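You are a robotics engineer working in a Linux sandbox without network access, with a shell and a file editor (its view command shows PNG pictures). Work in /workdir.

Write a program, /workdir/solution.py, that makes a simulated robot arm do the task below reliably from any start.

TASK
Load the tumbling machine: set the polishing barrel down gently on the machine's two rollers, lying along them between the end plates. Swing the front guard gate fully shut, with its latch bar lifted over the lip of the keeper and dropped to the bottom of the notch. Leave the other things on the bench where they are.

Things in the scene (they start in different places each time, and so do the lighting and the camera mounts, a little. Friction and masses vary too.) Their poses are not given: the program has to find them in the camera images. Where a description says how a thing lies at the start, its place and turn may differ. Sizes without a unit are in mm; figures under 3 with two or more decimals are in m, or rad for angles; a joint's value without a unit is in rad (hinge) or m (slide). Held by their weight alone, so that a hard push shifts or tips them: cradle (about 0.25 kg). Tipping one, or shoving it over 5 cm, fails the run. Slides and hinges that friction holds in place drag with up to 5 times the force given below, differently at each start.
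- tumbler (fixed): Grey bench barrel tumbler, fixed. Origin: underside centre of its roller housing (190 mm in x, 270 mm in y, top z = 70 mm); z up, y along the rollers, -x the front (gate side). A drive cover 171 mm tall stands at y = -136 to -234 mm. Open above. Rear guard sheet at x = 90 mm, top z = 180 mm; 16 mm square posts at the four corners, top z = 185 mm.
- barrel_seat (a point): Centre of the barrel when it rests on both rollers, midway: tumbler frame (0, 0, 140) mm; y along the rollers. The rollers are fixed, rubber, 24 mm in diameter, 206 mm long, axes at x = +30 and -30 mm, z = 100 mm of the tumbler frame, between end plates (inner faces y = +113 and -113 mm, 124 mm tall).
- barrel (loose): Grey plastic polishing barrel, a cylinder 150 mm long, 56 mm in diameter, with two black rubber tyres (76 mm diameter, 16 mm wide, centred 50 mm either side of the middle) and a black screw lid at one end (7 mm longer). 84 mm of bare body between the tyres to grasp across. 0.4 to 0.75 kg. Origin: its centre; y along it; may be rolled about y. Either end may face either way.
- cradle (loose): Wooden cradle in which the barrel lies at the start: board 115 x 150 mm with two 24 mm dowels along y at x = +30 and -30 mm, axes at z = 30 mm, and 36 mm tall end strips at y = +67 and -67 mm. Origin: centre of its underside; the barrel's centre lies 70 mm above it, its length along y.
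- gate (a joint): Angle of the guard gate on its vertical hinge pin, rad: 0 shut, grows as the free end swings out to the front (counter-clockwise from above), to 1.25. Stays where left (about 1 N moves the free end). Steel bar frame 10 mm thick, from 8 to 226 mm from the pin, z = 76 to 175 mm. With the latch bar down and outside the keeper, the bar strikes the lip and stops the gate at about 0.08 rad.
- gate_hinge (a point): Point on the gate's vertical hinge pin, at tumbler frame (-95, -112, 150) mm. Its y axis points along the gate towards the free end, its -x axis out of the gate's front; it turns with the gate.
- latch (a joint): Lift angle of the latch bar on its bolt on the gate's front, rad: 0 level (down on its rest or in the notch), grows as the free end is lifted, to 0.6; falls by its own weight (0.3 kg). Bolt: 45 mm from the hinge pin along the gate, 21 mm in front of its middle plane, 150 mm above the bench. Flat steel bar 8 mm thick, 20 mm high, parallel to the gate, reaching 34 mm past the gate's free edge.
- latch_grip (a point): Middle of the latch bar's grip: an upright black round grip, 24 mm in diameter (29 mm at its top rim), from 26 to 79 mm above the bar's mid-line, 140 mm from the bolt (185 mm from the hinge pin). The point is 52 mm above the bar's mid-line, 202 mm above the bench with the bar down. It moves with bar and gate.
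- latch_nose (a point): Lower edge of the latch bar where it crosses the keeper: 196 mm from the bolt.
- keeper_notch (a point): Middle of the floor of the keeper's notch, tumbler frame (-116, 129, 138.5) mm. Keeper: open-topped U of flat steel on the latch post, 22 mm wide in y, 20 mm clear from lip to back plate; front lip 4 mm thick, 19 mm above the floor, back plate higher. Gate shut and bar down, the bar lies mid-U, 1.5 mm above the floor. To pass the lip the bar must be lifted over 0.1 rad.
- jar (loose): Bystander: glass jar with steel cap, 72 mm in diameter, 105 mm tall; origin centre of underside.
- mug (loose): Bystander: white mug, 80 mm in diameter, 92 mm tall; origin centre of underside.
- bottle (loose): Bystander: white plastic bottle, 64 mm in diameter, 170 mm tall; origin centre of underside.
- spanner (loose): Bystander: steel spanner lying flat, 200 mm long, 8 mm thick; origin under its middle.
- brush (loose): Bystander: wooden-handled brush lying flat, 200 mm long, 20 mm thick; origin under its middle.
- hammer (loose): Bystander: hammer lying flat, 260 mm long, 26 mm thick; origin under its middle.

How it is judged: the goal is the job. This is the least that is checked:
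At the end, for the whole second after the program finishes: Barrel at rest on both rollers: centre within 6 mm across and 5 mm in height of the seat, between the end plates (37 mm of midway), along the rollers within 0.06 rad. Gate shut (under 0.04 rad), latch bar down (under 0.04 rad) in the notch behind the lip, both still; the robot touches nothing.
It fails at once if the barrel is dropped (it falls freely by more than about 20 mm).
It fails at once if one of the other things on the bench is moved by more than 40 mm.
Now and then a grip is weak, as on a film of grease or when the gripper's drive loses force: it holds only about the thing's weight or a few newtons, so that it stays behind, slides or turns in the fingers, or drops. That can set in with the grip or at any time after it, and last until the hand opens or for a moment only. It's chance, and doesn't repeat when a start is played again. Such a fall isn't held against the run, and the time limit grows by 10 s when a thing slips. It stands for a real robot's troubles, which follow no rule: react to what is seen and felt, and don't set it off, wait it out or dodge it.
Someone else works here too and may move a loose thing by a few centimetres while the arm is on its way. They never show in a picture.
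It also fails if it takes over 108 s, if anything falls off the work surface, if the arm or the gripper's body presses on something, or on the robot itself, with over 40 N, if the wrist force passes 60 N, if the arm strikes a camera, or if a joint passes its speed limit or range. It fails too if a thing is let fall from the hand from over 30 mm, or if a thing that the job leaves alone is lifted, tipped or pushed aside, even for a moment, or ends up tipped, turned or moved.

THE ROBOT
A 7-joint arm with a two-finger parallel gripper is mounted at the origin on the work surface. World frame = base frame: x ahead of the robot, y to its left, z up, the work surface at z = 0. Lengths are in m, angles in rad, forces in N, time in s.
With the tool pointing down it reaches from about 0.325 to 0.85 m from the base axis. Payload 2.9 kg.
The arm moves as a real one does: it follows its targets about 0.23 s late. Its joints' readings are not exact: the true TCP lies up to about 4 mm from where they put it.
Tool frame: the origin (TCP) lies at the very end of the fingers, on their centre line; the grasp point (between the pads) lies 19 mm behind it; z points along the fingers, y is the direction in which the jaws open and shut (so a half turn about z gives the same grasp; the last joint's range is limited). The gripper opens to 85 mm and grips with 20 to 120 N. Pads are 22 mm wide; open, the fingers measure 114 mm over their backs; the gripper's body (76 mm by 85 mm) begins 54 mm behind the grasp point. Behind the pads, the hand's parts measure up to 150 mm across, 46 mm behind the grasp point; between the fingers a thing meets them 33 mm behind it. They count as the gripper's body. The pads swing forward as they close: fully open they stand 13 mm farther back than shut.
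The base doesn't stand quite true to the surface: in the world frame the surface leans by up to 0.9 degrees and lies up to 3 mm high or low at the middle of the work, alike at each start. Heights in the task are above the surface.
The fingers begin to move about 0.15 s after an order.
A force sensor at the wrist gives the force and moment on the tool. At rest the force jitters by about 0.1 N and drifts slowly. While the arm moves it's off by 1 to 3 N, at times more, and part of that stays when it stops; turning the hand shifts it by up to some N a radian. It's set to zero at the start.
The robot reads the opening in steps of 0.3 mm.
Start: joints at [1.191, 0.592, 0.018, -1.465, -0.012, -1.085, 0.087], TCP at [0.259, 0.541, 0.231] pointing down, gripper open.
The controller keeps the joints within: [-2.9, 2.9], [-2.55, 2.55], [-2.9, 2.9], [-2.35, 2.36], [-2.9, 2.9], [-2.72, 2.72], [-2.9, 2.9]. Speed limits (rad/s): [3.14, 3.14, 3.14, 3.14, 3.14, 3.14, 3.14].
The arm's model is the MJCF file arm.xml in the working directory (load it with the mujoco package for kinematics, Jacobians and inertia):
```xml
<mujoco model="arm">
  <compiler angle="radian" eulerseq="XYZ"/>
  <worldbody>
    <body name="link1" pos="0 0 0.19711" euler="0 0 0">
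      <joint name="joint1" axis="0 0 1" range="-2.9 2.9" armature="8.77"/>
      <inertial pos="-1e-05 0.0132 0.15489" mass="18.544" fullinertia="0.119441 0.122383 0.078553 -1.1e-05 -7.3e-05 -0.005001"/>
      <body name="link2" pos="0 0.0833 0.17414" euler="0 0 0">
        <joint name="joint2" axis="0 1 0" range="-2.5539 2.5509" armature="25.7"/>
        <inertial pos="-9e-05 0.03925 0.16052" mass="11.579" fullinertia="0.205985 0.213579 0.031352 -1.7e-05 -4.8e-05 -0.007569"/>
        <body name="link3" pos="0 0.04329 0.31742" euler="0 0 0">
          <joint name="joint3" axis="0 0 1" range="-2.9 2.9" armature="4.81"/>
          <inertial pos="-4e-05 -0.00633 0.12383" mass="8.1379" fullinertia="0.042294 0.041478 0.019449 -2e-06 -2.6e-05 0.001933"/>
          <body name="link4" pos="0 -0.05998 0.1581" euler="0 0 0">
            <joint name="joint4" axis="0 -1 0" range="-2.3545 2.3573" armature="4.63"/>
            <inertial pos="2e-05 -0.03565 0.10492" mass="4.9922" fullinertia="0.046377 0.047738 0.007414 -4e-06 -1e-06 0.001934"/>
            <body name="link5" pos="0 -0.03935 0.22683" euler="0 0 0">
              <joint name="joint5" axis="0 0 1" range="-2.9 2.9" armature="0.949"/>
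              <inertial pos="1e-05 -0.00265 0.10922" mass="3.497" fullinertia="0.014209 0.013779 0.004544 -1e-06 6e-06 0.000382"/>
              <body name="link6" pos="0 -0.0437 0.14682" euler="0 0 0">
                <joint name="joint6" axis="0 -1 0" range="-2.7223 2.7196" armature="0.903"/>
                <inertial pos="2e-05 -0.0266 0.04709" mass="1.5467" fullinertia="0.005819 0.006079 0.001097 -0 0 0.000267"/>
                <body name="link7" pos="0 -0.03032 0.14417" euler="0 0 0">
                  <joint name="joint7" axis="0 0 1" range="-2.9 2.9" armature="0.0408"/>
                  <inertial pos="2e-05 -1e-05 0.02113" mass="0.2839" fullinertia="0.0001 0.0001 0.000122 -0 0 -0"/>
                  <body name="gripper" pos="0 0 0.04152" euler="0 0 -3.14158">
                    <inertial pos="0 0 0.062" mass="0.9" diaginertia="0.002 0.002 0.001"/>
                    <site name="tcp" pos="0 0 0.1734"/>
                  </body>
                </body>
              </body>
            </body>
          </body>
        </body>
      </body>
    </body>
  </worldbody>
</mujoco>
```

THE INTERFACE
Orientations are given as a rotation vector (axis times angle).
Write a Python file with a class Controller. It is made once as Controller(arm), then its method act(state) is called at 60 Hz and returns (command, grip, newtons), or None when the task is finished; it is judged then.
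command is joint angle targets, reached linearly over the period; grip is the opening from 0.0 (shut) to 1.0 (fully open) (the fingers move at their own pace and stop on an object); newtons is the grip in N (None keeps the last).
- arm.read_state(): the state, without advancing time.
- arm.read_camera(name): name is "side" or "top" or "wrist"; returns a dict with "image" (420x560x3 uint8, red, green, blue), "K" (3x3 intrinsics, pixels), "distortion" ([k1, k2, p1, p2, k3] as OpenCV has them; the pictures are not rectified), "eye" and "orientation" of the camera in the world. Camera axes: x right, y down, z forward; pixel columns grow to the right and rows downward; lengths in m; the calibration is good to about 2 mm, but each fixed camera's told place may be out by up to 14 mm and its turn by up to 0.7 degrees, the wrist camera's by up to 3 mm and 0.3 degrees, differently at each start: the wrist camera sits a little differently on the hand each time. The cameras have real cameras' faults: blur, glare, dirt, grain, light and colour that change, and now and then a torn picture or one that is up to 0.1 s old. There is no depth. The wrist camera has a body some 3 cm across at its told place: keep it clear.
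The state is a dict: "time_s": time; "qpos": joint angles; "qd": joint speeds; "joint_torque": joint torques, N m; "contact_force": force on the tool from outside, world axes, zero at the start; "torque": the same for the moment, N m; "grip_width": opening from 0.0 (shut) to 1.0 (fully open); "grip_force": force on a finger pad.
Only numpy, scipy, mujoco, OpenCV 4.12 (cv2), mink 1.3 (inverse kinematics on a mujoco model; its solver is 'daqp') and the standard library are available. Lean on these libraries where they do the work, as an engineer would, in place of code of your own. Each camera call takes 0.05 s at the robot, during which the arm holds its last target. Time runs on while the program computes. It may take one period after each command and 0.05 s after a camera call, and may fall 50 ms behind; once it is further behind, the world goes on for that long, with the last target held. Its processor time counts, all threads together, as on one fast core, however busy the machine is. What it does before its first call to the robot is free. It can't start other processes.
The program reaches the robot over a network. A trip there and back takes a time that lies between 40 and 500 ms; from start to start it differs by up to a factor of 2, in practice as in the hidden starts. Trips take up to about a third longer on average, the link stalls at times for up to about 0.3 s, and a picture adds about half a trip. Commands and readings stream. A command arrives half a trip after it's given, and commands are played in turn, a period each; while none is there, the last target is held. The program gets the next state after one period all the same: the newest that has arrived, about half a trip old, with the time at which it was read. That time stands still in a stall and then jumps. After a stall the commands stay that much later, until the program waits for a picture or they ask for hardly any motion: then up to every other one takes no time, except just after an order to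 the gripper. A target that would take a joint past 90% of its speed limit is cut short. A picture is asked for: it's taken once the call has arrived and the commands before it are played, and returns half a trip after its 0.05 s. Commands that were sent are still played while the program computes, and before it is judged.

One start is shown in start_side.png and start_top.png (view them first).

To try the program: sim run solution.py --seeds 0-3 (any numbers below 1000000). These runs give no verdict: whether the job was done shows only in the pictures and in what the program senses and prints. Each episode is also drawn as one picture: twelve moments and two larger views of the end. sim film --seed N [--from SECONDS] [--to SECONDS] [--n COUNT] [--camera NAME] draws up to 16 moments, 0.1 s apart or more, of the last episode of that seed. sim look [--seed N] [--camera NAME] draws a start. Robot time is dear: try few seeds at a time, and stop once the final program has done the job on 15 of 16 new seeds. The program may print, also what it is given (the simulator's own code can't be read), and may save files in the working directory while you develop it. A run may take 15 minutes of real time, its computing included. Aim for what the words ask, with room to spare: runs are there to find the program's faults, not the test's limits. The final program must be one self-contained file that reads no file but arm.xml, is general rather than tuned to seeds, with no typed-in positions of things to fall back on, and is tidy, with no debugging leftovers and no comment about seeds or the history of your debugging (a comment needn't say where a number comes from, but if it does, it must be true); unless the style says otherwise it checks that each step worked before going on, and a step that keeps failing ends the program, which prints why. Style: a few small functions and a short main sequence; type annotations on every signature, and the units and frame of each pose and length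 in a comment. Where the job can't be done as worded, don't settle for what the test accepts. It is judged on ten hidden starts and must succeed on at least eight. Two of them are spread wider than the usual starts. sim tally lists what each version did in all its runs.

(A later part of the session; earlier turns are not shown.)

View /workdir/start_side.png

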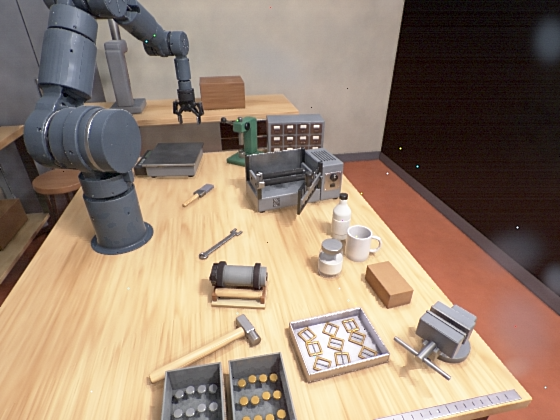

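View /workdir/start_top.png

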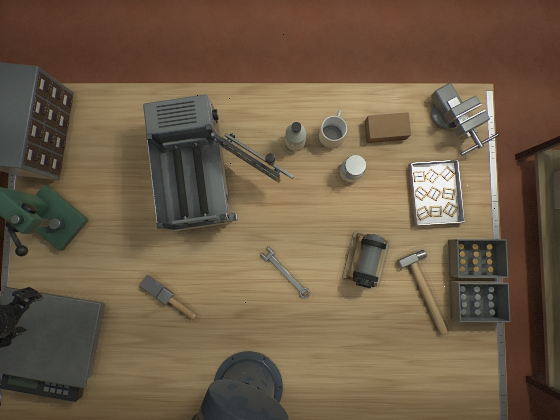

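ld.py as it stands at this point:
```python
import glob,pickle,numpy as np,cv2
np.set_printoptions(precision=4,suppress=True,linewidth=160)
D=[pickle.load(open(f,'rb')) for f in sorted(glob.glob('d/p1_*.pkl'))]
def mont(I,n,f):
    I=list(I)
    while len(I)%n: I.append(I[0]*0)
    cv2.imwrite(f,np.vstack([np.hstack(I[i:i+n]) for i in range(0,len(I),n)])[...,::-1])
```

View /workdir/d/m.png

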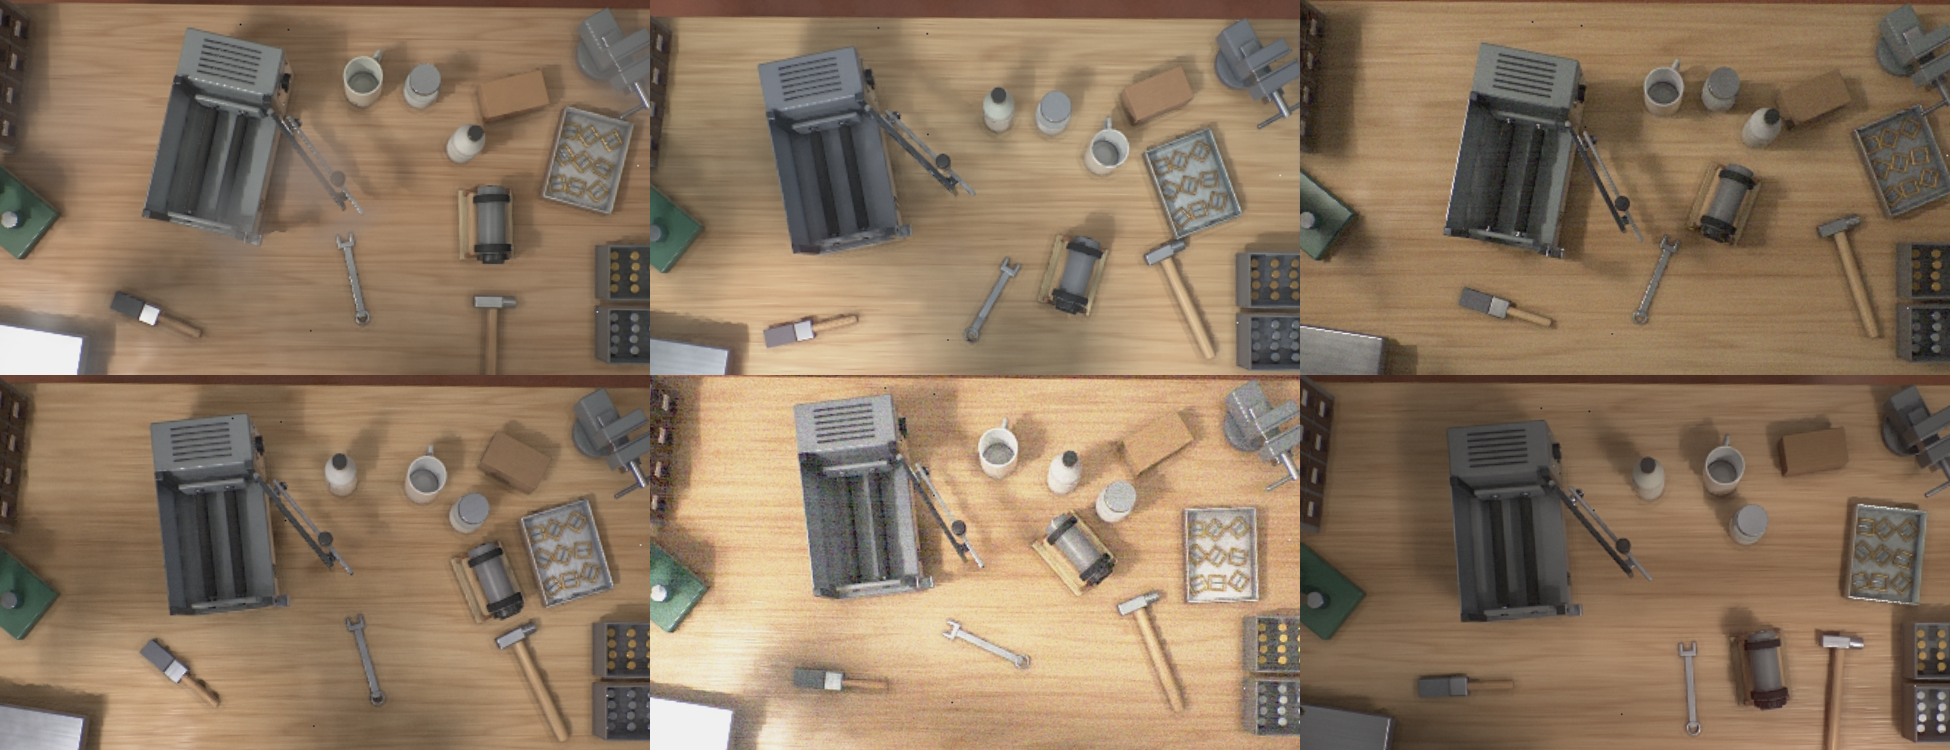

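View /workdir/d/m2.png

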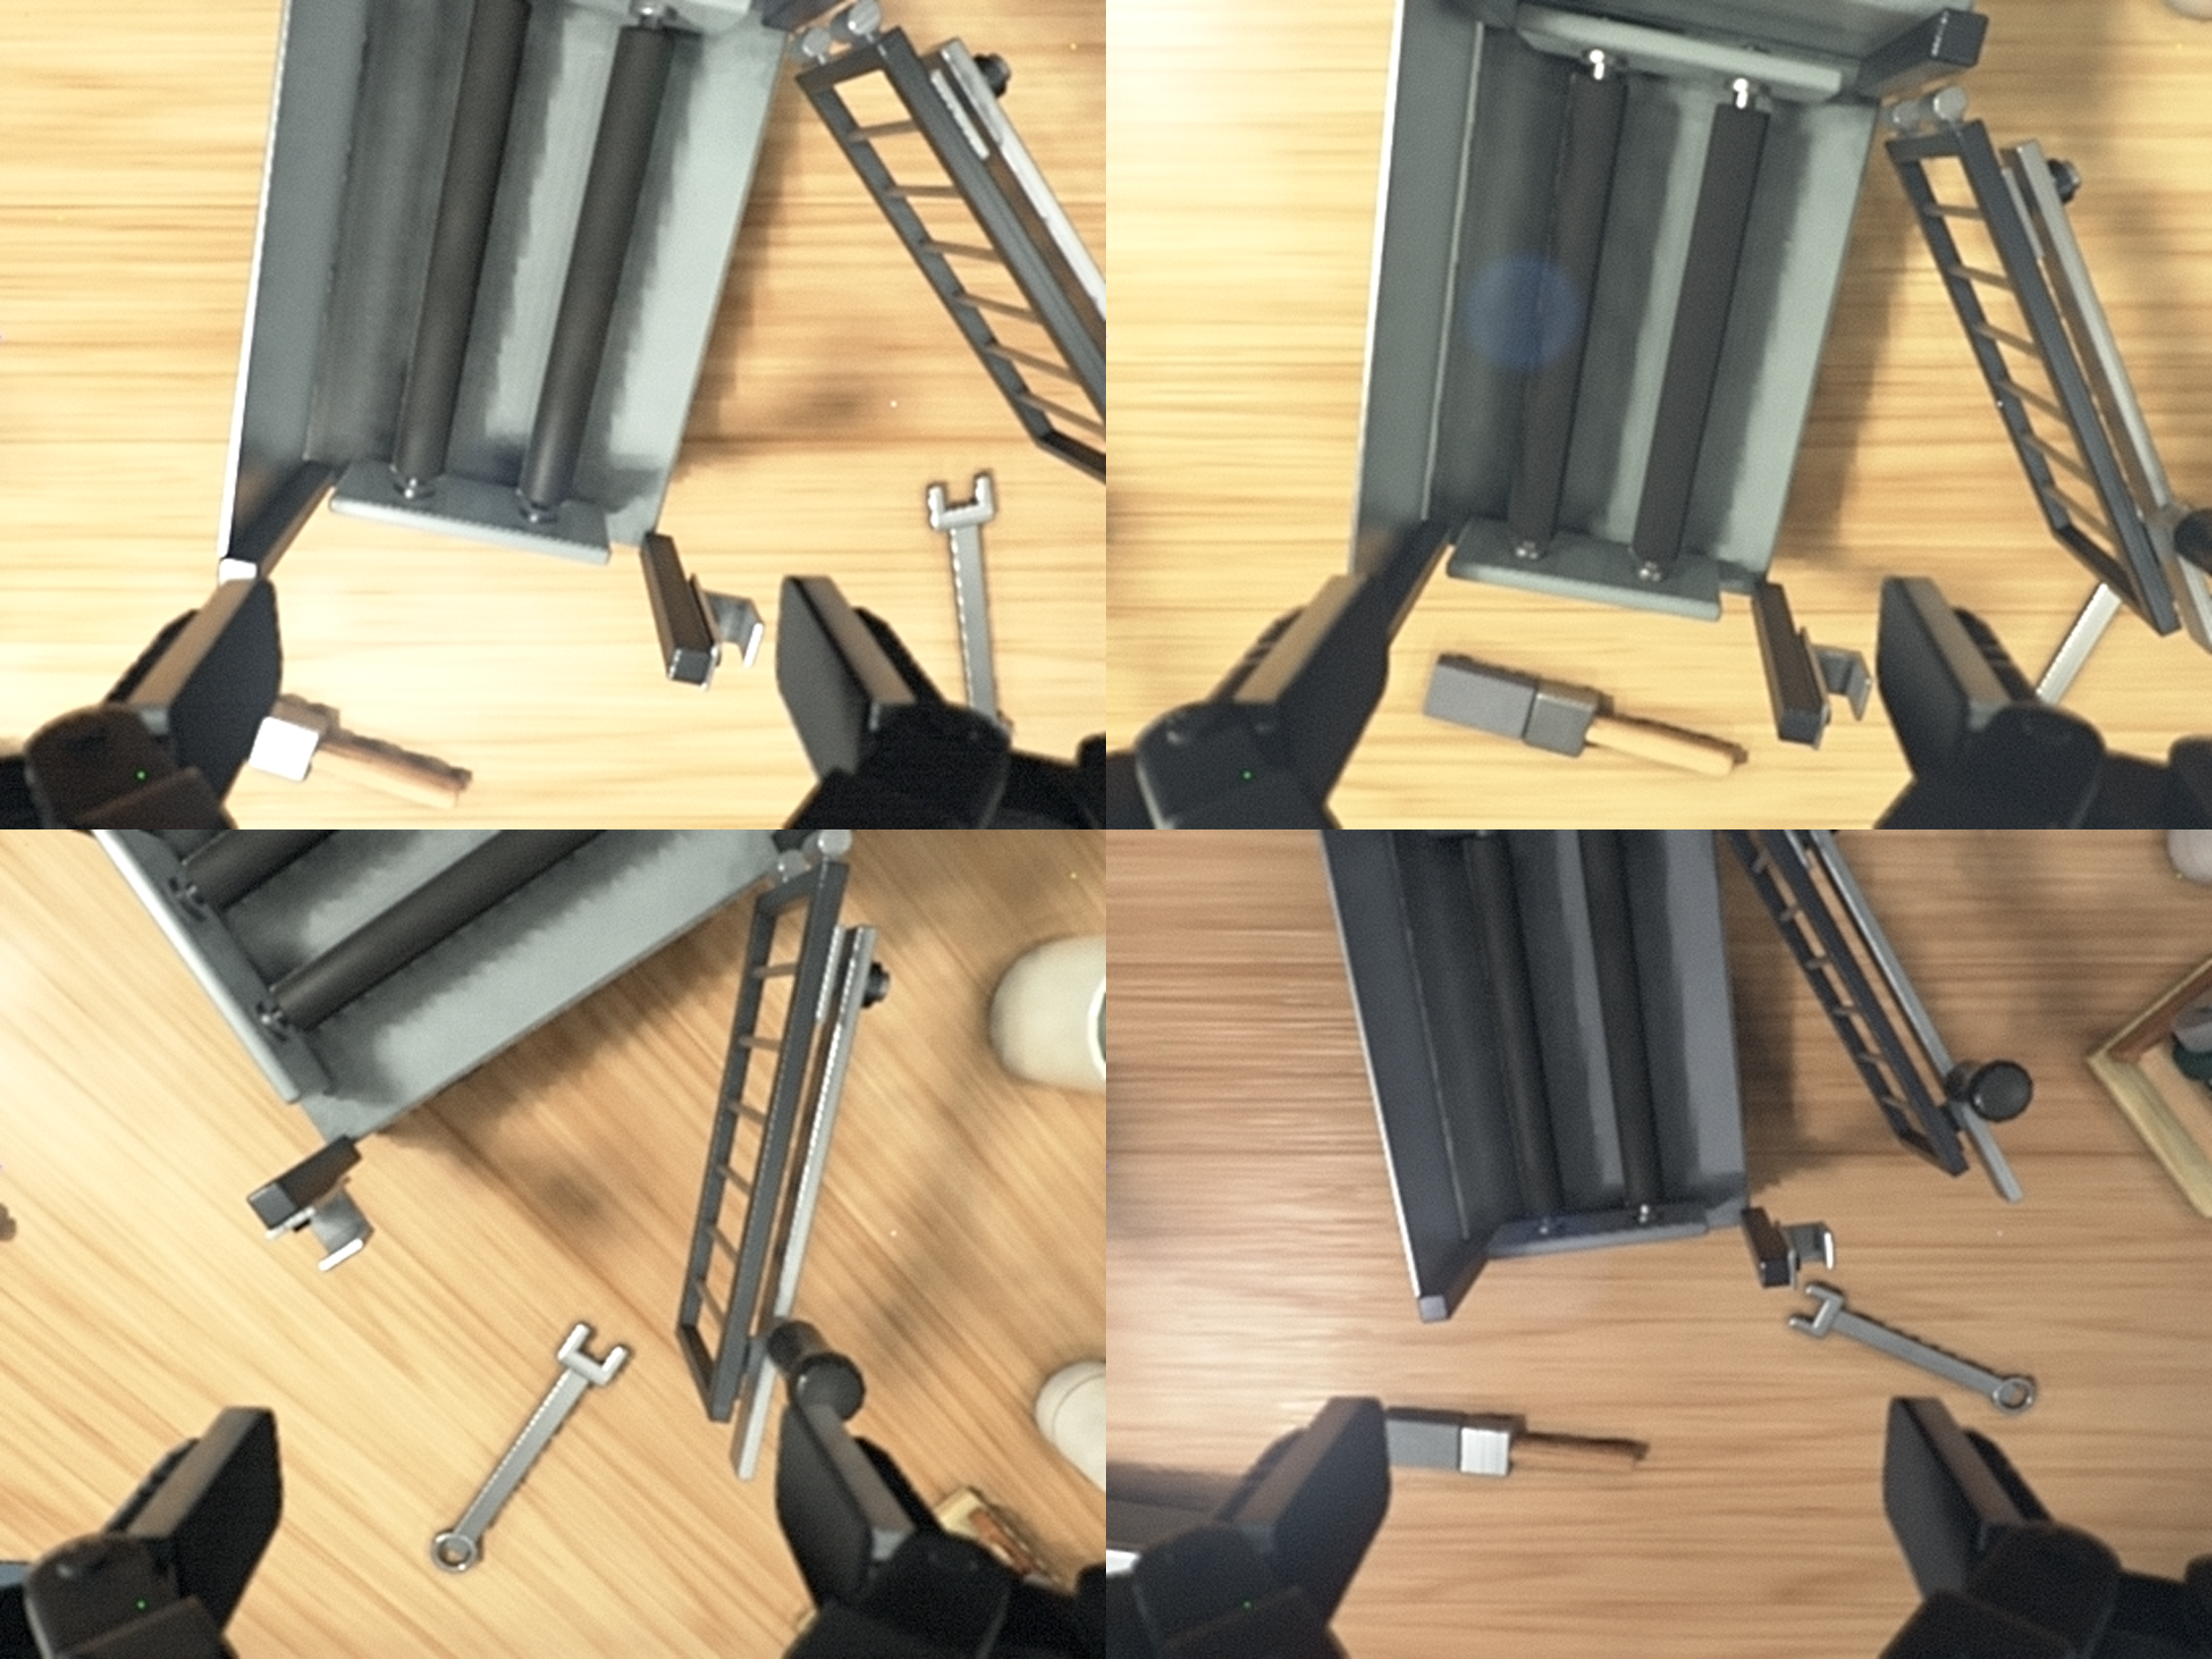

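```bash
cd /workdir; cat > vis.py <<'E'
from __future__ import annotations

import itertools
from typing import Any, Generator, Sequence

import cv2
import mujoco
import numpy as np
from scipy.spatial.transform import Rotation

Array = np.ndarray
cv2.setNumThreads(1)

# ---------------------------------------------------------------- scene model


def box(x0: float, x1: float, y0: float, y1: float, z0: float, z1: float) -> str:
    """MJCF for a box between the given bounds (mm, frame of its body)."""
    return (f'<geom type="box" pos="{(x0 + x1) / 2e3} {(y0 + y1) / 2e3} {(z0 + z1) / 2e3}" '
            f'size="{(x1 - x0) / 2e3} {(y1 - y0) / 2e3} {(z1 - z0) / 2e3}"/>')


def rod(radius: float, *ends: float) -> str:
    """MJCF for a cylinder between two points (mm, frame of its body)."""
    return f'<geom type="cylinder" size="{radius / 1e3}" fromto="{" ".join(str(e / 1e3) for e in ends)}"/>'


PLACE = """<joint type="slide" axis="1 0 0"/><joint type="slide" axis="0 1 0"/><joint type="slide" axis="0 0 1"/>
           <joint axis="0 0 1"/><joint axis="1 0 0"/>"""
SCENE = mujoco.MjModel.from_xml_string(f"""
<mujoco><worldbody>
  <body name="tumbler">{PLACE}<joint axis="0 1 0"/>
    {box(-95, 95, -135, 135, 0, 70)} {box(-95, 95, -234, -136, 0, 171)} {box(89, 91, -121, 121, 70, 180)}
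    {box(-65, 65, 113, 123, 70, 124)} {box(-65, 65, -123, -113, 70, 124)}
    {box(-103, -87, 121, 137, 70, 185)} {box(-103, -87, -137, -121, 70, 185)}
    {box(82, 98, 121, 137, 70, 185)} {box(82, 98, -137, -121, 70, 185)}
    {rod(12, 30, -103, 100, 30, 103, 100)} {rod(12, -30, -103, 100, -30, 103, 100)}
    {box(-130, -126, 118, 140, 134.5, 157.5)} {box(-126, -103, 118, 140, 134.5, 138.5)}
    <site name="seat" pos="0 0 0.14"/>
    <body name="gate" pos="-0.095 -0.112 0"><joint axis="0 0 1"/>
      {box(-5, 5, 8, 226, 165, 175)} {box(-5, 5, 8, 226, 76, 86)}
      {box(-5, 5, 8, 18, 86, 165)} {box(-5, 5, 216, 226, 86, 165)}
      <body name="latch" pos="-0.021 0.045 0.15"><joint axis="1 0 0"/>
        {box(-4, 4, -15, 215, -10, 10)} {rod(12, 0, 140, 26, 0, 140, 73)} {rod(14.5, 0, 140, 73, 0, 140, 79)}
        <site name="grip" pos="0 0.14 0.052"/>
      </body>
    </body>
  </body>
  <body name="barrel">{PLACE}
    {rod(28, 0, -42, 0, 0, 42, 0)} {rod(38, 0, 42, 0, 0, 58, 0)} {rod(38, 0, -42, 0, 0, -58, 0)}
    <site name="barrel"/>
  </body>
</worldbody></mujoco>""")
# A scene pose is SCENE's joint vector: position (m, world), then turns (rad), of the tumbler and of the barrel.
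TX, TY, TZ, TYAW, TPITCH, TROLL, GATE, LATCH, BX, BY, BZ, BYAW, BPITCH = range(13)
TUMBLER, LEAF, BAR, BARREL = range(1, 5)  # body numbers
_DATA = mujoco.MjData(SCENE)


def posed(pose: Array) -> mujoco.MjData:
    """The scene's frames for a scene pose; valid until the next call."""
    _DATA.qpos[:] = pose
    mujoco.mj_kinematics(SCENE, _DATA)
    return _DATA


def changed(pose: Array, changes: dict[int, float]) -> Array:
    """A copy of a scene pose with some entries replaced."""
    pose = pose.copy()
    pose[list(changes)] = list(changes.values())
    return pose


def site(pose: Array, name: str) -> tuple[Array, Array]:
    """Position (m, world) and axes (columns, world) of a named point of the scene."""
    point = posed(pose).site(name)
    return point.xpos.copy(), point.xmat.reshape(3, 3).copy()


# ---------------------------------------------------------------- vision


class View:
    """One picture with its calibration, as log brightness and log colour, which lighting changes little."""

    def __init__(self, shot: dict[str, Any], on_wrist: bool) -> None:
        self.K, self.distortion, self.on_wrist = shot["K"], shot["distortion"], on_wrist
        self.eye = np.array(shot["eye"])  # m, world
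        self.axes = Rotation.from_rotvec(shot["orientation"]).as_matrix()
        rgb = cv2.GaussianBlur(shot["image"].astype(np.float32), (0, 0), 0.9)
        floor = 0.12 * float(np.median(rgb)) + 3
        red, _, blue = cv2.split(np.log(rgb + 2 * floor))
        self.tones = cv2.merge([np.log(rgb.mean(axis=2) + floor), 1.5 * (red - blue)])
        self.slopes = np.dstack([cv2.Sobel(self.tones, cv2.CV_32F, *d, scale=1 / 8) for d in ((1, 0), (0, 1))])
        self.grain = 0.012 + 1.5 * float(np.median(np.linalg.norm(self.slopes, axis=2)))

    def project(self, points: Array) -> Array:
        """Pixels of points (m, world)."""
        local = (points - self.eye) @ self.axes
        flat = local[..., :2] / np.maximum(local[..., 2:], 1e-3)
        r2 = np.minimum((flat ** 2).sum(axis=-1, keepdims=True), 1.5)
        k1, k2, _, _, k3 = self.distortion  # the tangential terms stay well under a pixel
        return flat * (1 + r2 * (k1 + r2 * (k2 + r2 * k3))) * self.K[[0, 1], [0, 1]] + self.K[:2, 2]

    def shows(self, pixels: Array) -> Array:
        """Which pixels lie in the picture and clear of the open fingers."""
        u, v = pixels[..., 0], pixels[..., 1]
        fingers = self.on_wrist & (v > 280) & (abs(u - 267) > 110)
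        return (u > 3) & (u < 556) & (v > 3) & (v < 416) & ~fingers

    def edge(self, pixels: Array, normals: Array) -> Array:
        """Strength of the edge across `normals` at a 2-D array of pixels, in units of the picture's grain."""
        slopes = cv2.remap(self.slopes, pixels.astype(np.float32), None, cv2.INTER_LINEAR)
        du, dv, nu, nv = slopes[..., :2], slopes[..., 2:], normals[..., :1], normals[..., 1:]
        across, along = np.linalg.norm(du * nu + dv * nv, axis=-1), np.linalg.norm(du * nv - dv * nu, axis=-1)
        return np.maximum(across - along, 0) / self.grain


def geom_edges(geom: int, eye: Array, step: float) -> tuple[Array, Array]:
    """Points `step` apart on a shape's edges seen from `eye`, and their directions (m, the shape's frame)."""
    size, lines, points, tangents = SCENE.geom_size[geom], [], [], []
    if SCENE.geom_type[geom] == mujoco.mjtGeom.mjGEOM_BOX:
        for axis, a, b in itertools.product(range(3), (-1, 1), (-1, 1)):
            signs = np.roll([0, a, b], axis)
            if np.any(signs * eye > size):
                lines.append((signs * size, np.eye(3)[axis], size[axis]))
    else:
        radius, half = size[:2]
        bearing, spread = np.arctan2(eye[1], eye[0]), np.arccos(min(1, radius / np.hypot(*eye[:2])))
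        for angle in (bearing - spread, bearing + spread):
            lines.append((radius * np.array([np.cos(angle), np.sin(angle), 0]), np.eye(3)[2], half))
        angles = np.arange(0, 2 * np.pi, step / radius)
        for z in (-half, half):
            points.append(np.c_[radius * np.cos(angles), radius * np.sin(angles), np.full(len(angles), z)])
            tangents.append(np.c_[-np.sin(angles), np.cos(angles), 0 * angles])
    for middle, direction, half in lines:
        count = int(2 * half / step)
        points.append(middle + np.outer((np.arange(count) - (count - 1) / 2) * step, direction))
        tangents.append(np.tile(direction, (count, 1)))
    return np.vstack(points), np.vstack(tangents)


class Outline:
    """The edges of some bodies that a view shows at a scene pose, as points fixed to those bodies."""

    def __init__(self, view: View, pose: Array, bodies: Sequence[int], step: float) -> None:
        data, parts = posed(pose), []
        for geom in np.flatnonzero(np.isin(SCENE.geom_bodyid, bodies)):
            centre, axes = data.geom_xpos[geom], data.geom_xmat[geom].reshape(3, 3)
            points, tangents = geom_edges(geom, (view.eye - centre) @ axes, step)
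            parts.append((points @ axes.T + centre, tangents @ axes.T, np.full(len(points), SCENE.geom_bodyid[geom])))
        points, tangents, body = (np.concatenate(part) for part in zip(*parts))
        pixels, reach = view.project(points), np.linalg.norm(points - view.eye, axis=1)
        hit, free = np.zeros(len(points), np.int32), np.zeros(len(points))
        rays = ((points - view.eye) / reach[:, None]).ravel()
        mujoco.mj_multiRay(SCENE, data, view.eye, rays, None, True, -1, hit, free, None, len(points), 10.0)
        seen = view.shows(pixels) & ((hit < 0) | (free > reach - 0.001))
        along = (view.project(points + 1e-3 * tangents) - pixels)[seen]
        self.view, self.body = view, body[seen]
        self.normals = along[:, ::-1] * [1, -1] / (np.linalg.norm(along, axis=1, keepdims=True) + 1e-9)
        self.local = np.einsum("nji,nj->ni", data.xmat[self.body].reshape(-1, 3, 3), points[seen] - data.xpos[self.body])

    def pixels(self, pose: Array) -> Array:
        """Where the points show at another scene pose."""
        data = posed(pose)
        turned = np.einsum("nij,nj->ni", data.xmat[self.body].reshape(-1, 3, 3), self.local)
        return self.view.project(turned + data.xpos[self.body])

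    def support(self, pixels: Array) -> Array:
        """For each row of pixels, how well (0 to 1) the picture has edges there."""
        if len(self.body) < 10:
            return np.zeros(len(pixels))
        strength = self.view.edge(pixels, self.normals)
        return (strength / (strength + 1)).mean(axis=1)


def support(view: View, pose: Array, bodies: Sequence[int]) -> float:
    """How well (0 to 1) a picture bears out the edges of some bodies at a scene pose."""
    outline = Outline(view, pose, bodies, 0.005)
    return float(outline.support(outline.pixels(pose)[None])[0])


def sweep(view: View, pose: Array, bodies: Sequence[int], offsets: dict[int, Array]) -> Array:
    """The best-supported scene pose on a grid of small offsets (m, rad) to some of its entries."""
    outline = Outline(view, pose, bodies, 0.012 if TUMBLER in bodies else 0.006)
    base = outline.pixels(pose)
    shifts = [np.array([outline.pixels(changed(pose, {i: pose[i] + d})) - base for d in offsets[i]], np.float32)
              for i in offsets]
    pixels = base.astype(np.float32)
    for shift in shifts:
        pixels = pixels[..., None, :, :] + shift
    best = np.argmax(outline.support(pixels.reshape(int(np.prod(pixels.shape[:-2])), len(base), 2)))
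    steps = np.unravel_index(best, pixels.shape[:-2])
    return changed(pose, {i: pose[i] + offsets[i][step] for i, step in zip(offsets, steps)})


def refine(views: Sequence[View], pose: Array, bodies: Sequence[int], leeway: dict[int, float]) -> Array:
    """Pull the model's edges onto the pictures' by robust least squares; `leeway` (m, rad) is each entry's prior."""
    start, free, stiffness = pose, list(leeway), 3 / np.array(list(leeway.values()))
    for reach in (6, 4, 3, 2.5):  # pixels
        outlines = [o for o in (Outline(v, pose, bodies, 0.005) for v in views) if len(o.body)]
        if not outlines:
            break
        shifts, rows, gaps, weights = np.arange(-reach, reach + 0.1, 0.25), [], [], []
        for outline in outlines:
            pixels, normals = outline.pixels(pose), outline.normals
            strength = outline.view.edge(pixels[:, None] + shifts[:, None] * normals[:, None], normals[:, None])
            peak = (strength[:, 1:-1] >= strength[:, :-2]) & (strength[:, 1:-1] > strength[:, 2:])
            merit = peak * strength[:, 1:-1] / (strength[:, 1:-1] + 1)
            best = np.argmax(merit * np.exp(-(shifts[1:-1] / reach) ** 2), axis=1)
            gaps.append(shifts[1:-1][best])
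            weights.append(merit[np.arange(len(best)), best] ** 2)
            rows.append(np.array([((outline.pixels(changed(pose, {i: pose[i] + 1e-4})) - pixels) * normals).sum(axis=1)
                                  for i in free]).T / 1e-4)
        jacobian, gap, weight, step = np.vstack(rows), np.concatenate(gaps), np.concatenate(weights), np.zeros(len(free))
        for _ in range(6):
            weighted = jacobian.T * (weight / (1 + ((gap - jacobian @ step) / (0.35 * reach)) ** 2))
            step = np.linalg.solve(weighted @ jacobian + np.diag(stiffness ** 2),
                                   weighted @ gap + stiffness ** 2 * (start - pose)[free])
        pose = changed(pose, dict(zip(free, pose[free] + step)))
    return pose


# Patches of a thing seen from above: (greyness weight, brightness weight, x0, x1, y0, y1 in mm of its frame).
TUMBLER_LOOK = [(1, 0, -90, 90, -230, 125), (-0.3, 0, 125, 150, -230, 130), (-0.3, 0, -150, -120, -230, 130),
                (-0.4, 0, -90, 90, 155, 180), (0, -0.3, 20, 40, -100, 100), (0, -0.3, -40, -20, -100, 100),
                (0, 0.2, -12, 12, -100, 100), (0, 0.2, -75, -48, -100, 100), (0, 0.2, -80, 80, -225, -150)]
BARREL_LOOK = [(0.8, 0, -24, 24, -58, 58), (-0.4, 0, 34, 60, -38, 38), (-0.4, 0, -60, -34, -38, 38),
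               (0, -0.5, -34, 34, 43, 57), (0, -0.5, -34, 34, -57, -43), (0, 0.6, -20, 20, -36, 36),
               (0, 0.2, 42, 60, -60, 60), (0, 0.2, -60, -42, -60, 60)]


def candidates(top: View, look: list[tuple], height: float, yaws: Array, count: int) -> list[tuple[float, float, float]]:
    """The likeliest (x, y, yaw) (m, rad, world) of a thing at `height` (m), from all of the bench in reach."""
    cell = 0.004
    x, y = np.meshgrid(np.arange(0.05, 1.05, cell), np.arange(-0.8, 0.8, cell), indexing="ij")
    pixels = top.project(np.dstack([x, y, np.full_like(x, height)])).astype(np.float32)
    bright, colour = cv2.split(cv2.remap(top.tones, pixels, None, cv2.INTER_LINEAR, borderMode=cv2.BORDER_REPLICATE))
    in_reach = (np.hypot(x, y) > 0.28) & (np.hypot(x, y) < 0.87)
    grey = np.clip(1.4 * (1 - colour / np.median(colour[in_reach])), 0, 1)
    half = int(max(np.hypot(max(map(abs, p[2:4])), max(map(abs, p[4:]))) for p in look) / 1e3 / cell) + 1
    a, b = np.mgrid[-half:half + 1, -half:half + 1] * cell * 1e3
    scores = []
    for yaw in yaws:
        u, v = a * np.cos(yaw) + b * np.sin(yaw), b * np.cos(yaw) - a * np.sin(yaw)
        masks = np.array([(u >= x0) & (u <= x1) & (v >= y0) & (v <= y1) for _, _, x0, x1, y0, y1 in look], np.float32)
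        kernels = np.tensordot(np.array(look)[:, :2].T, masks / masks.sum(axis=(1, 2), keepdims=True), 1)
        scores.append(cv2.filter2D(grey, -1, kernels[0]) + cv2.filter2D(bright, -1, kernels[1]))
    best, turn, found = np.where(in_reach, np.max(scores, axis=0), -9), np.argmax(scores, axis=0), []
    for _ in range(count):
        peak = np.unravel_index(np.argmax(best), best.shape)
        found.append((x[peak], y[peak], yaws[turn[peak]]))
        best[np.hypot(x - x[peak], y - y[peak]) < 0.04] = -9
    return found


def span(limit: float, step: float) -> Array:
    """Offsets from -limit to limit."""
    return np.arange(-limit, limit + step / 2, step)


def fit_gate(view: View, pose: Array) -> Array:
    """The scene pose with the gate at the angle, out of its whole range, that the picture supports best."""
    tries = [sweep(view, changed(pose, {GATE: angle}), [LEAF, BAR], {GATE: span(0.09, 0.006)})
             for angle in np.arange(0.06, 1.3, 0.16)]
    return max(tries, key=lambda p: support(view, p, [LEAF, BAR]))


def spot_tumbler(top: View, pose: Array) -> Array:
    """Find the tumbler and its gate in the top picture."""
    tries = []
    for x, y, yaw in candidates(top, TUMBLER_LOOK, 0.11, np.arange(-np.pi, np.pi, np.pi / 30), 2):
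        guess = changed(pose, {TX: x, TY: y, TYAW: yaw})
        guess = sweep(top, guess, [TUMBLER], {TX: span(0.018, 0.003), TY: span(0.018, 0.003), TYAW: span(0.1, 0.025)})
        tries.append(refine([top], guess, [TUMBLER], {TX: 0.02, TY: 0.02, TYAW: 0.1}))
    return fit_gate(top, max(tries, key=lambda p: support(top, p, [TUMBLER])))


def spot_barrel(top: View, pose: Array) -> list[Array]:
    """The likeliest places of the barrel in the top picture, best first."""
    tries = [refine([top], changed(pose, {BX: x, BY: y, BZ: 0.07, BYAW: yaw, BPITCH: 0}), [BARREL], {BX: 0.02, BY: 0.02, BYAW: 0.2})
             for x, y, yaw in candidates(top, BARREL_LOOK, 0.085, np.arange(0, np.pi, np.pi / 24), 4)]
    return tries
E
cat > dbg.py <<'E'
from ld import *
from vis import *
def draw(c,v,pose,bodies,s=2,g=True):
    im=c['image'].astype('f4'); im=(255*np.clip(im/np.percentile(im,97),0,1)**.7).astype('u1')
    im=cv2.resize(im,None,fx=s,fy=s,interpolation=2)
    o=Outline(v,pose,bodies,.004)
    for p in o.pixels(pose): cv2.circle(im,tuple(int(x) for x in np.round(((p+.5)*s-.5)*8)),6,(0,255,0),-1,cv2.LINE_AA,3)
    return im
E
cat > t1.py <<'E'
from dbg import *
import time
print(mujoco.__version__)
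O=[];PP=[]
for d in D:
    c=d[0][0]; t=time.time(); v=View(c,False); p=spot_tumbler(v,changed(np.zeros(13),{BZ:-1})); t1=time.time()
    B=spot_barrel(v,p); print(p[:8],support(v,p,[1]),support(v,p,[2,3]),t1-t,time.time()-t1)
    for b in B: print('    ',b[8:],support(v,b,[4]))
    O.append(draw(c,v,B[0],[1,2,3,4],3)[240:960,330:1350]);PP.append(B[0])
mont(O[:6],2,'d/m.png'); np.save('d/pp.npy',PP)
E
python t1.py
```

```text
3.10.0
[0.6226 0.1688 0.     1.3432 0.     0.     0.896  0.    ] 0.5591222854016424 0.570913816420296 5.865126848220825 2.1836910247802734
     [ 0.5052 -0.389   0.07    1.594   0.    ] 0.5974282526832838
     [ 0.6629 -0.3288  0.07    0.6312  0.    ] 0.23078387064081052
     [0.3174 0.3286 0.07   2.7297 0.    ] 0.22043389815061482
     [0.8236 0.22   0.07   1.4367 0.    ] 0.16681905029990993
[0.5895 0.2222 0.     1.7675 0.     0.     0.61   0.    ] 0.5597767467467902 0.6415276906152949 4.864987134933472 2.199751377105713
     [ 0.4035 -0.257   0.07    1.2615  0.    ] 0.531431901489165
     [ 0.1724 -0.7085  0.07    1.7032  0.    ] 0.24299890304984337
     [ 0.7165 -0.0936  0.07    1.4042  0.    ] 0.2087663262554996
     [0.2623 0.7532 0.07   3.0248 0.    ] 0.44523190323264467
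[0.5946 0.1711 0.     1.3867 0.     0.     0.676  0.    ] 0.4887727319735461 0.5918054511580815 5.086801767349243 2.2526230812072754
     [ 0.5486 -0.2571  0.07    1.1883  0.    ] 0.5183837430488947
     [0.6132 0.6181 0.07   1.3068 0.    ] 0.3236968809671622
     [0.8016 0.2273 0.07   1.5747 0.    ] 0.08694120893840317
     [ 0.6396 -0.2975  0.07    1.1632  0.    ] 0.26139303727401614
[0.613  0.1598 0.     1.6831 0.     0.     0.582  0.    ] 0.5782430083914186 0.6268142806990977 5.454163551330566 2.1178290843963623
     [ 0.5434 -0.3945  0.07    1.9706  0.    ] 0.5783605515519006
     [ 0.1818 -0.719   0.07    1.7222  0.    ] 0.23645056150661223
     [ 0.6358 -0.3573  0.07    1.9641  0.    ] 0.30722518862592463
     [0.3735 0.265  0.07   2.4431 0.    ] 0.1995410857518599
[0.6463 0.1715 0.     1.6829 0.     0.     0.45   0.    ] 0.41640543389612666 0.5396688267929521 5.337486505508423 2.33439302444458
     [ 0.6067 -0.2597  0.07    2.3062  0.    ] 0.4802915567124751
     [ 0.6991 -0.3272  0.07    0.7537  0.    ] 0.25048309970389593
     [0.1108 0.7585 0.07   1.6113 0.    ] 0.20478018860110084
     [0.3461 0.2563 0.07   3.0226 0.    ] 0.17237332751882128
[0.5986 0.1725 0.     1.6455 0.     0.     0.652  0.    ] 0.5982480511207209 0.6642574314822017 5.76716160774231 2.1635255813598633
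     [ 0.362  -0.3353  0.07    1.6983  0.    ] 0.5527825147293316
     [ 0.176  -0.7417  0.07    1.6075  0.    ] 0.20678240053050123
     [0.262  0.5891 0.07   3.1616 0.    ] 0.172669163986717
     [0.4225 0.7475 0.07   0.1911 0.    ] 0.46050453261881474
[0.619  0.1585 0.     1.41   0.     0.     0.528  0.    ] 0.5492208487610233 0.5767063182931961 5.0619165897369385 2.26754093170166
     [ 0.4289 -0.4048  0.07    1.5449  0.    ] 0.4437386605771325
     [0.5981 0.6144 0.07   1.6706 0.    ] 0.17978830907686993
     [ 0.759  -0.1279  0.07    1.8837  0.    ] 0.30871012172337403
     [0.2856 0.7219 0.07   2.4486 0.    ] 0.17317860402024224
```

View /workdir/d/m.png

```bash
cd /workdir; cat > t2.py <<'E'
from dbg import *
import cProfile,pstats
c=D[0][0][0]; v=View(c,False)
cProfile.run("p=spot_tumbler(v,changed(np.zeros(13),{BZ:-1}));spot_barrel(v,p)",'d/prof'); pstats.Stats('d/prof').sort_stats('tottime').print_stats(10)
E
OPENBLAS_NUM_THREADS=1 python t2.py
```

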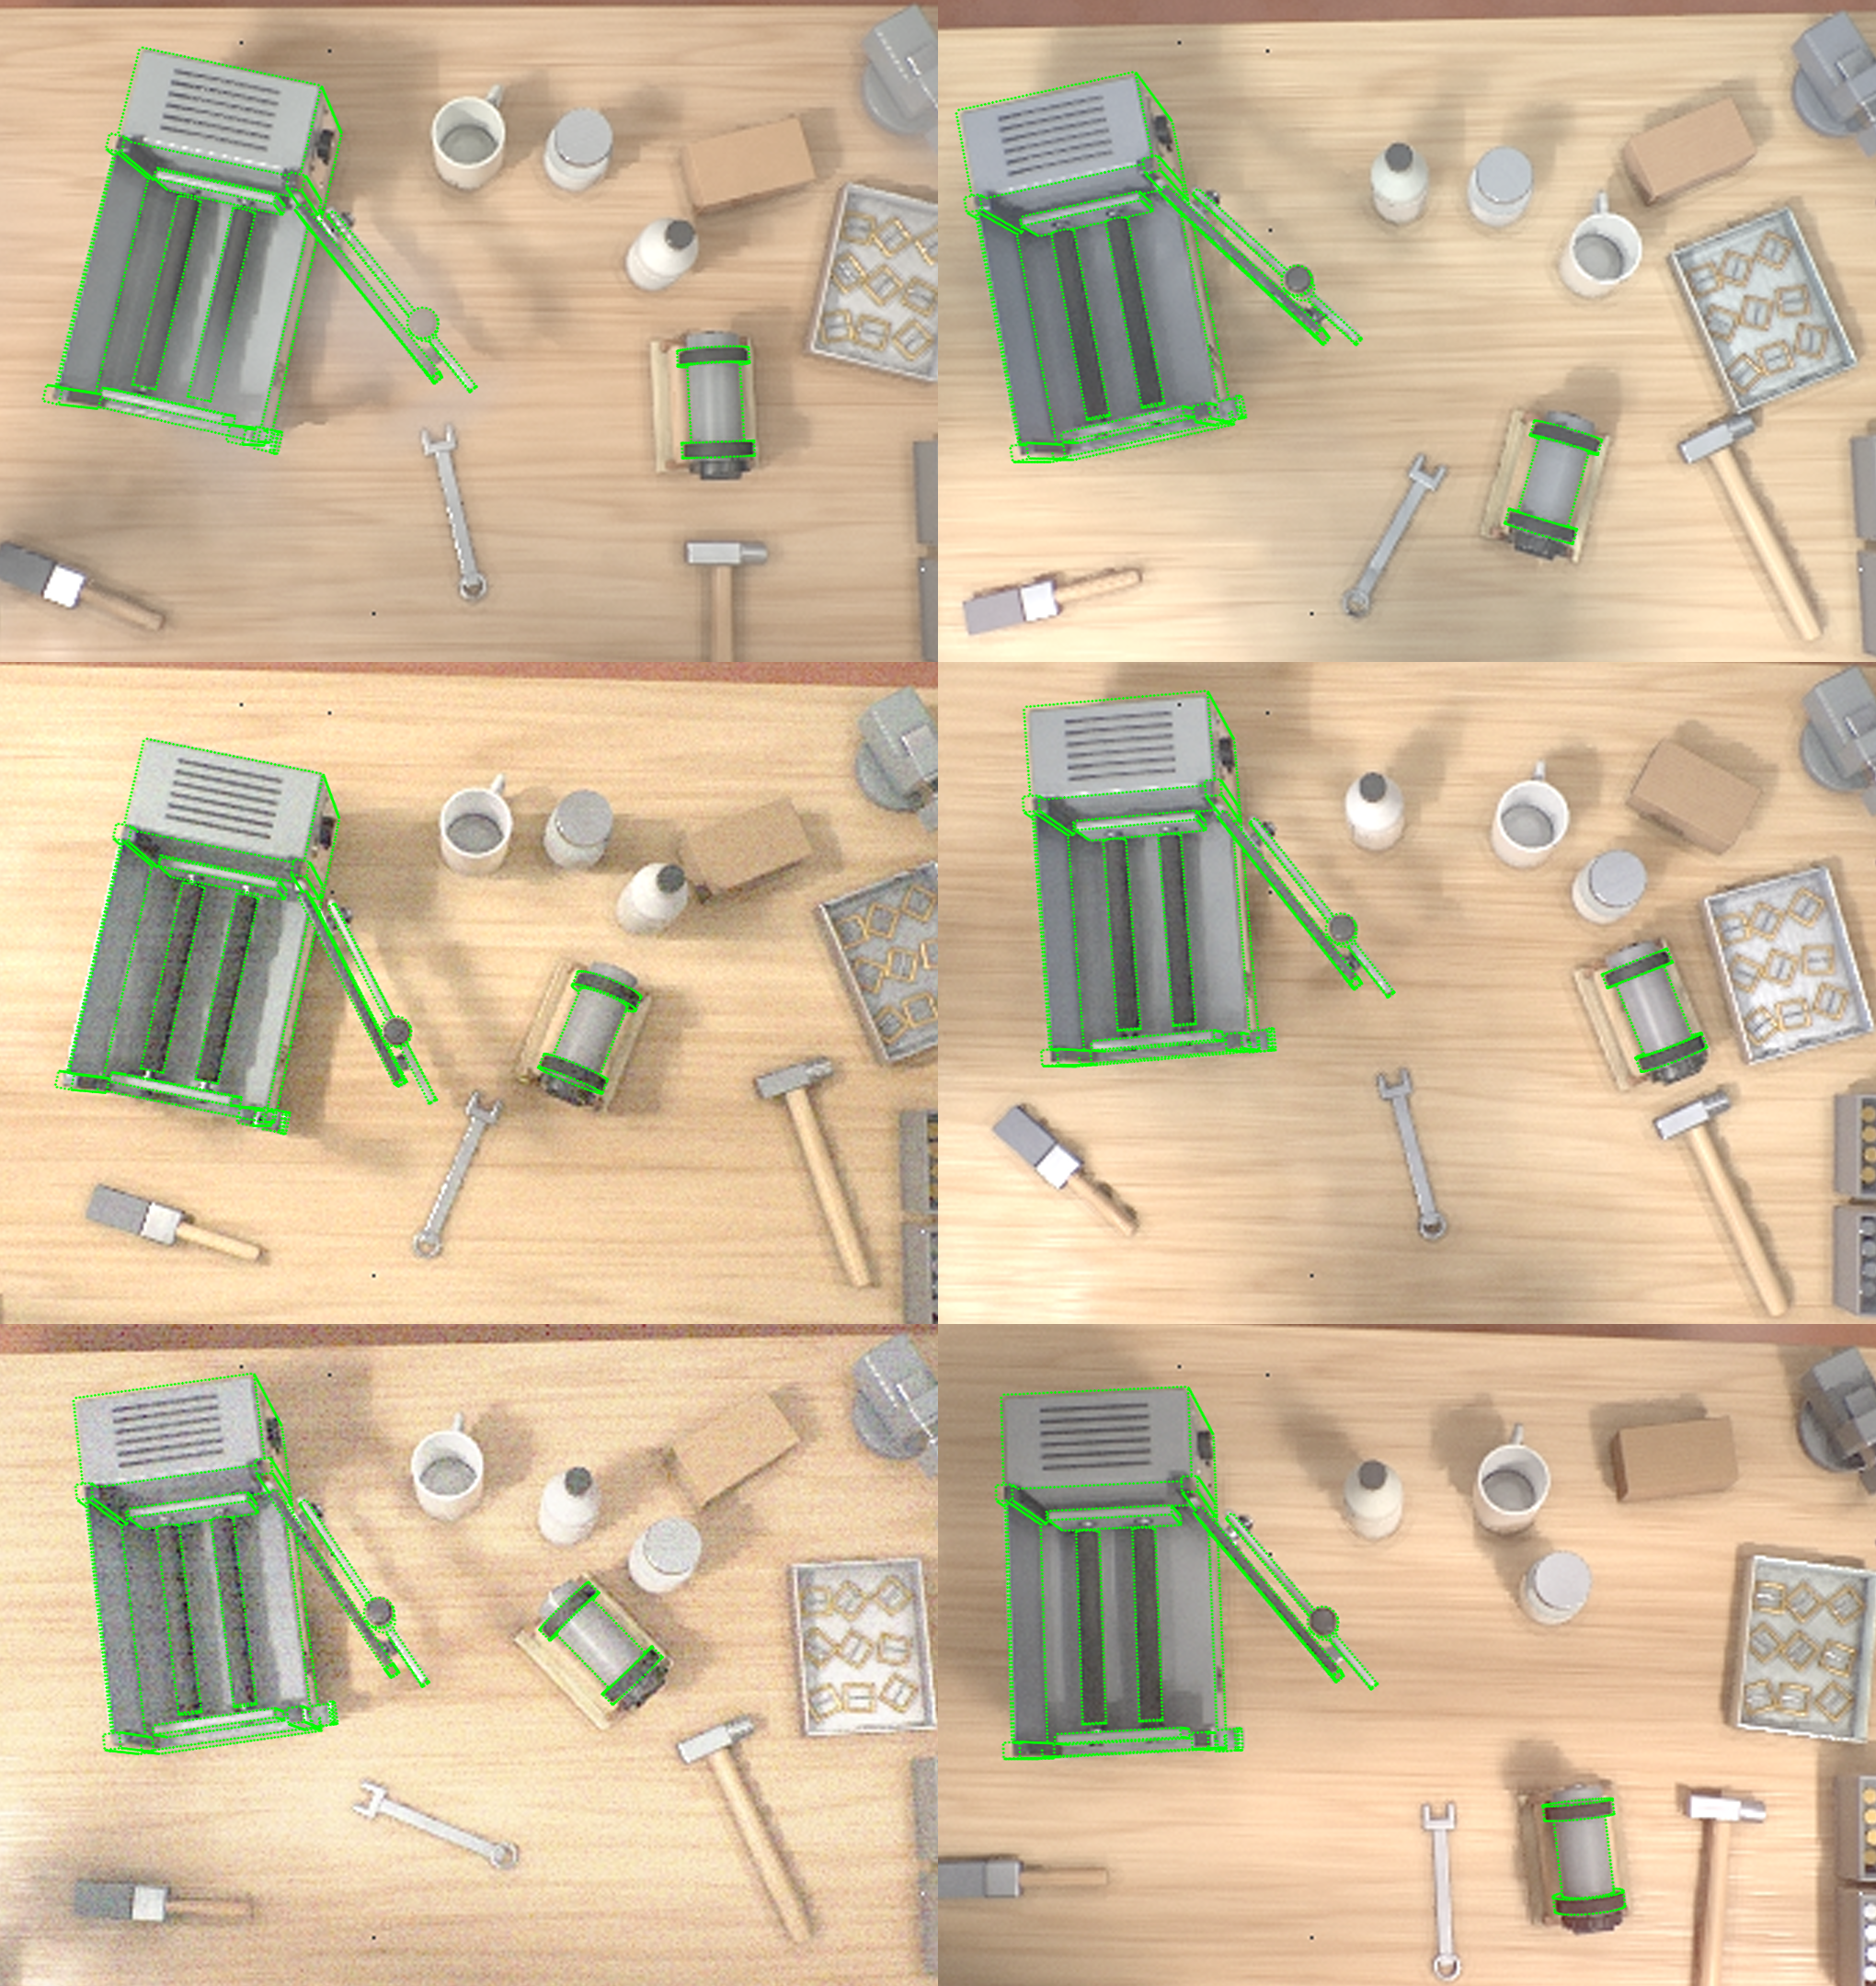

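```text
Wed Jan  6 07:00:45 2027    d/prof

         165477 function calls (162899 primitive calls) in 7.656 seconds

   Ordered by: internal time
   List reduced from 204 to 10 due to restriction <10>

   ncalls  tottime  percall  cumtime  percall filename:lineno(function)
      168    5.938    0.035    5.938    0.035 {filter2D}
     3524    0.419    0.000    0.419    0.000 {method 'reduce' of 'numpy.ufunc' objects}
       42    0.322    0.008    0.322    0.008 {method 'argmax' of 'numpy.ndarray' objects}
       44    0.160    0.004    0.332    0.008 /workdir/vis.py:111(edge)
        2    0.097    0.049    6.727    3.364 /workdir/vis.py:233(candidates)
      316    0.090    0.000    0.337    0.001 /workdir/vis.py:119(geom_edges)
      524    0.084    0.000    0.107    0.000 /workdir/vis.py:97(project)
       46    0.046    0.001    0.046    0.001 {remap}
       44    0.030    0.001    0.427    0.010 /workdir/vis.py:146(__init__)
```

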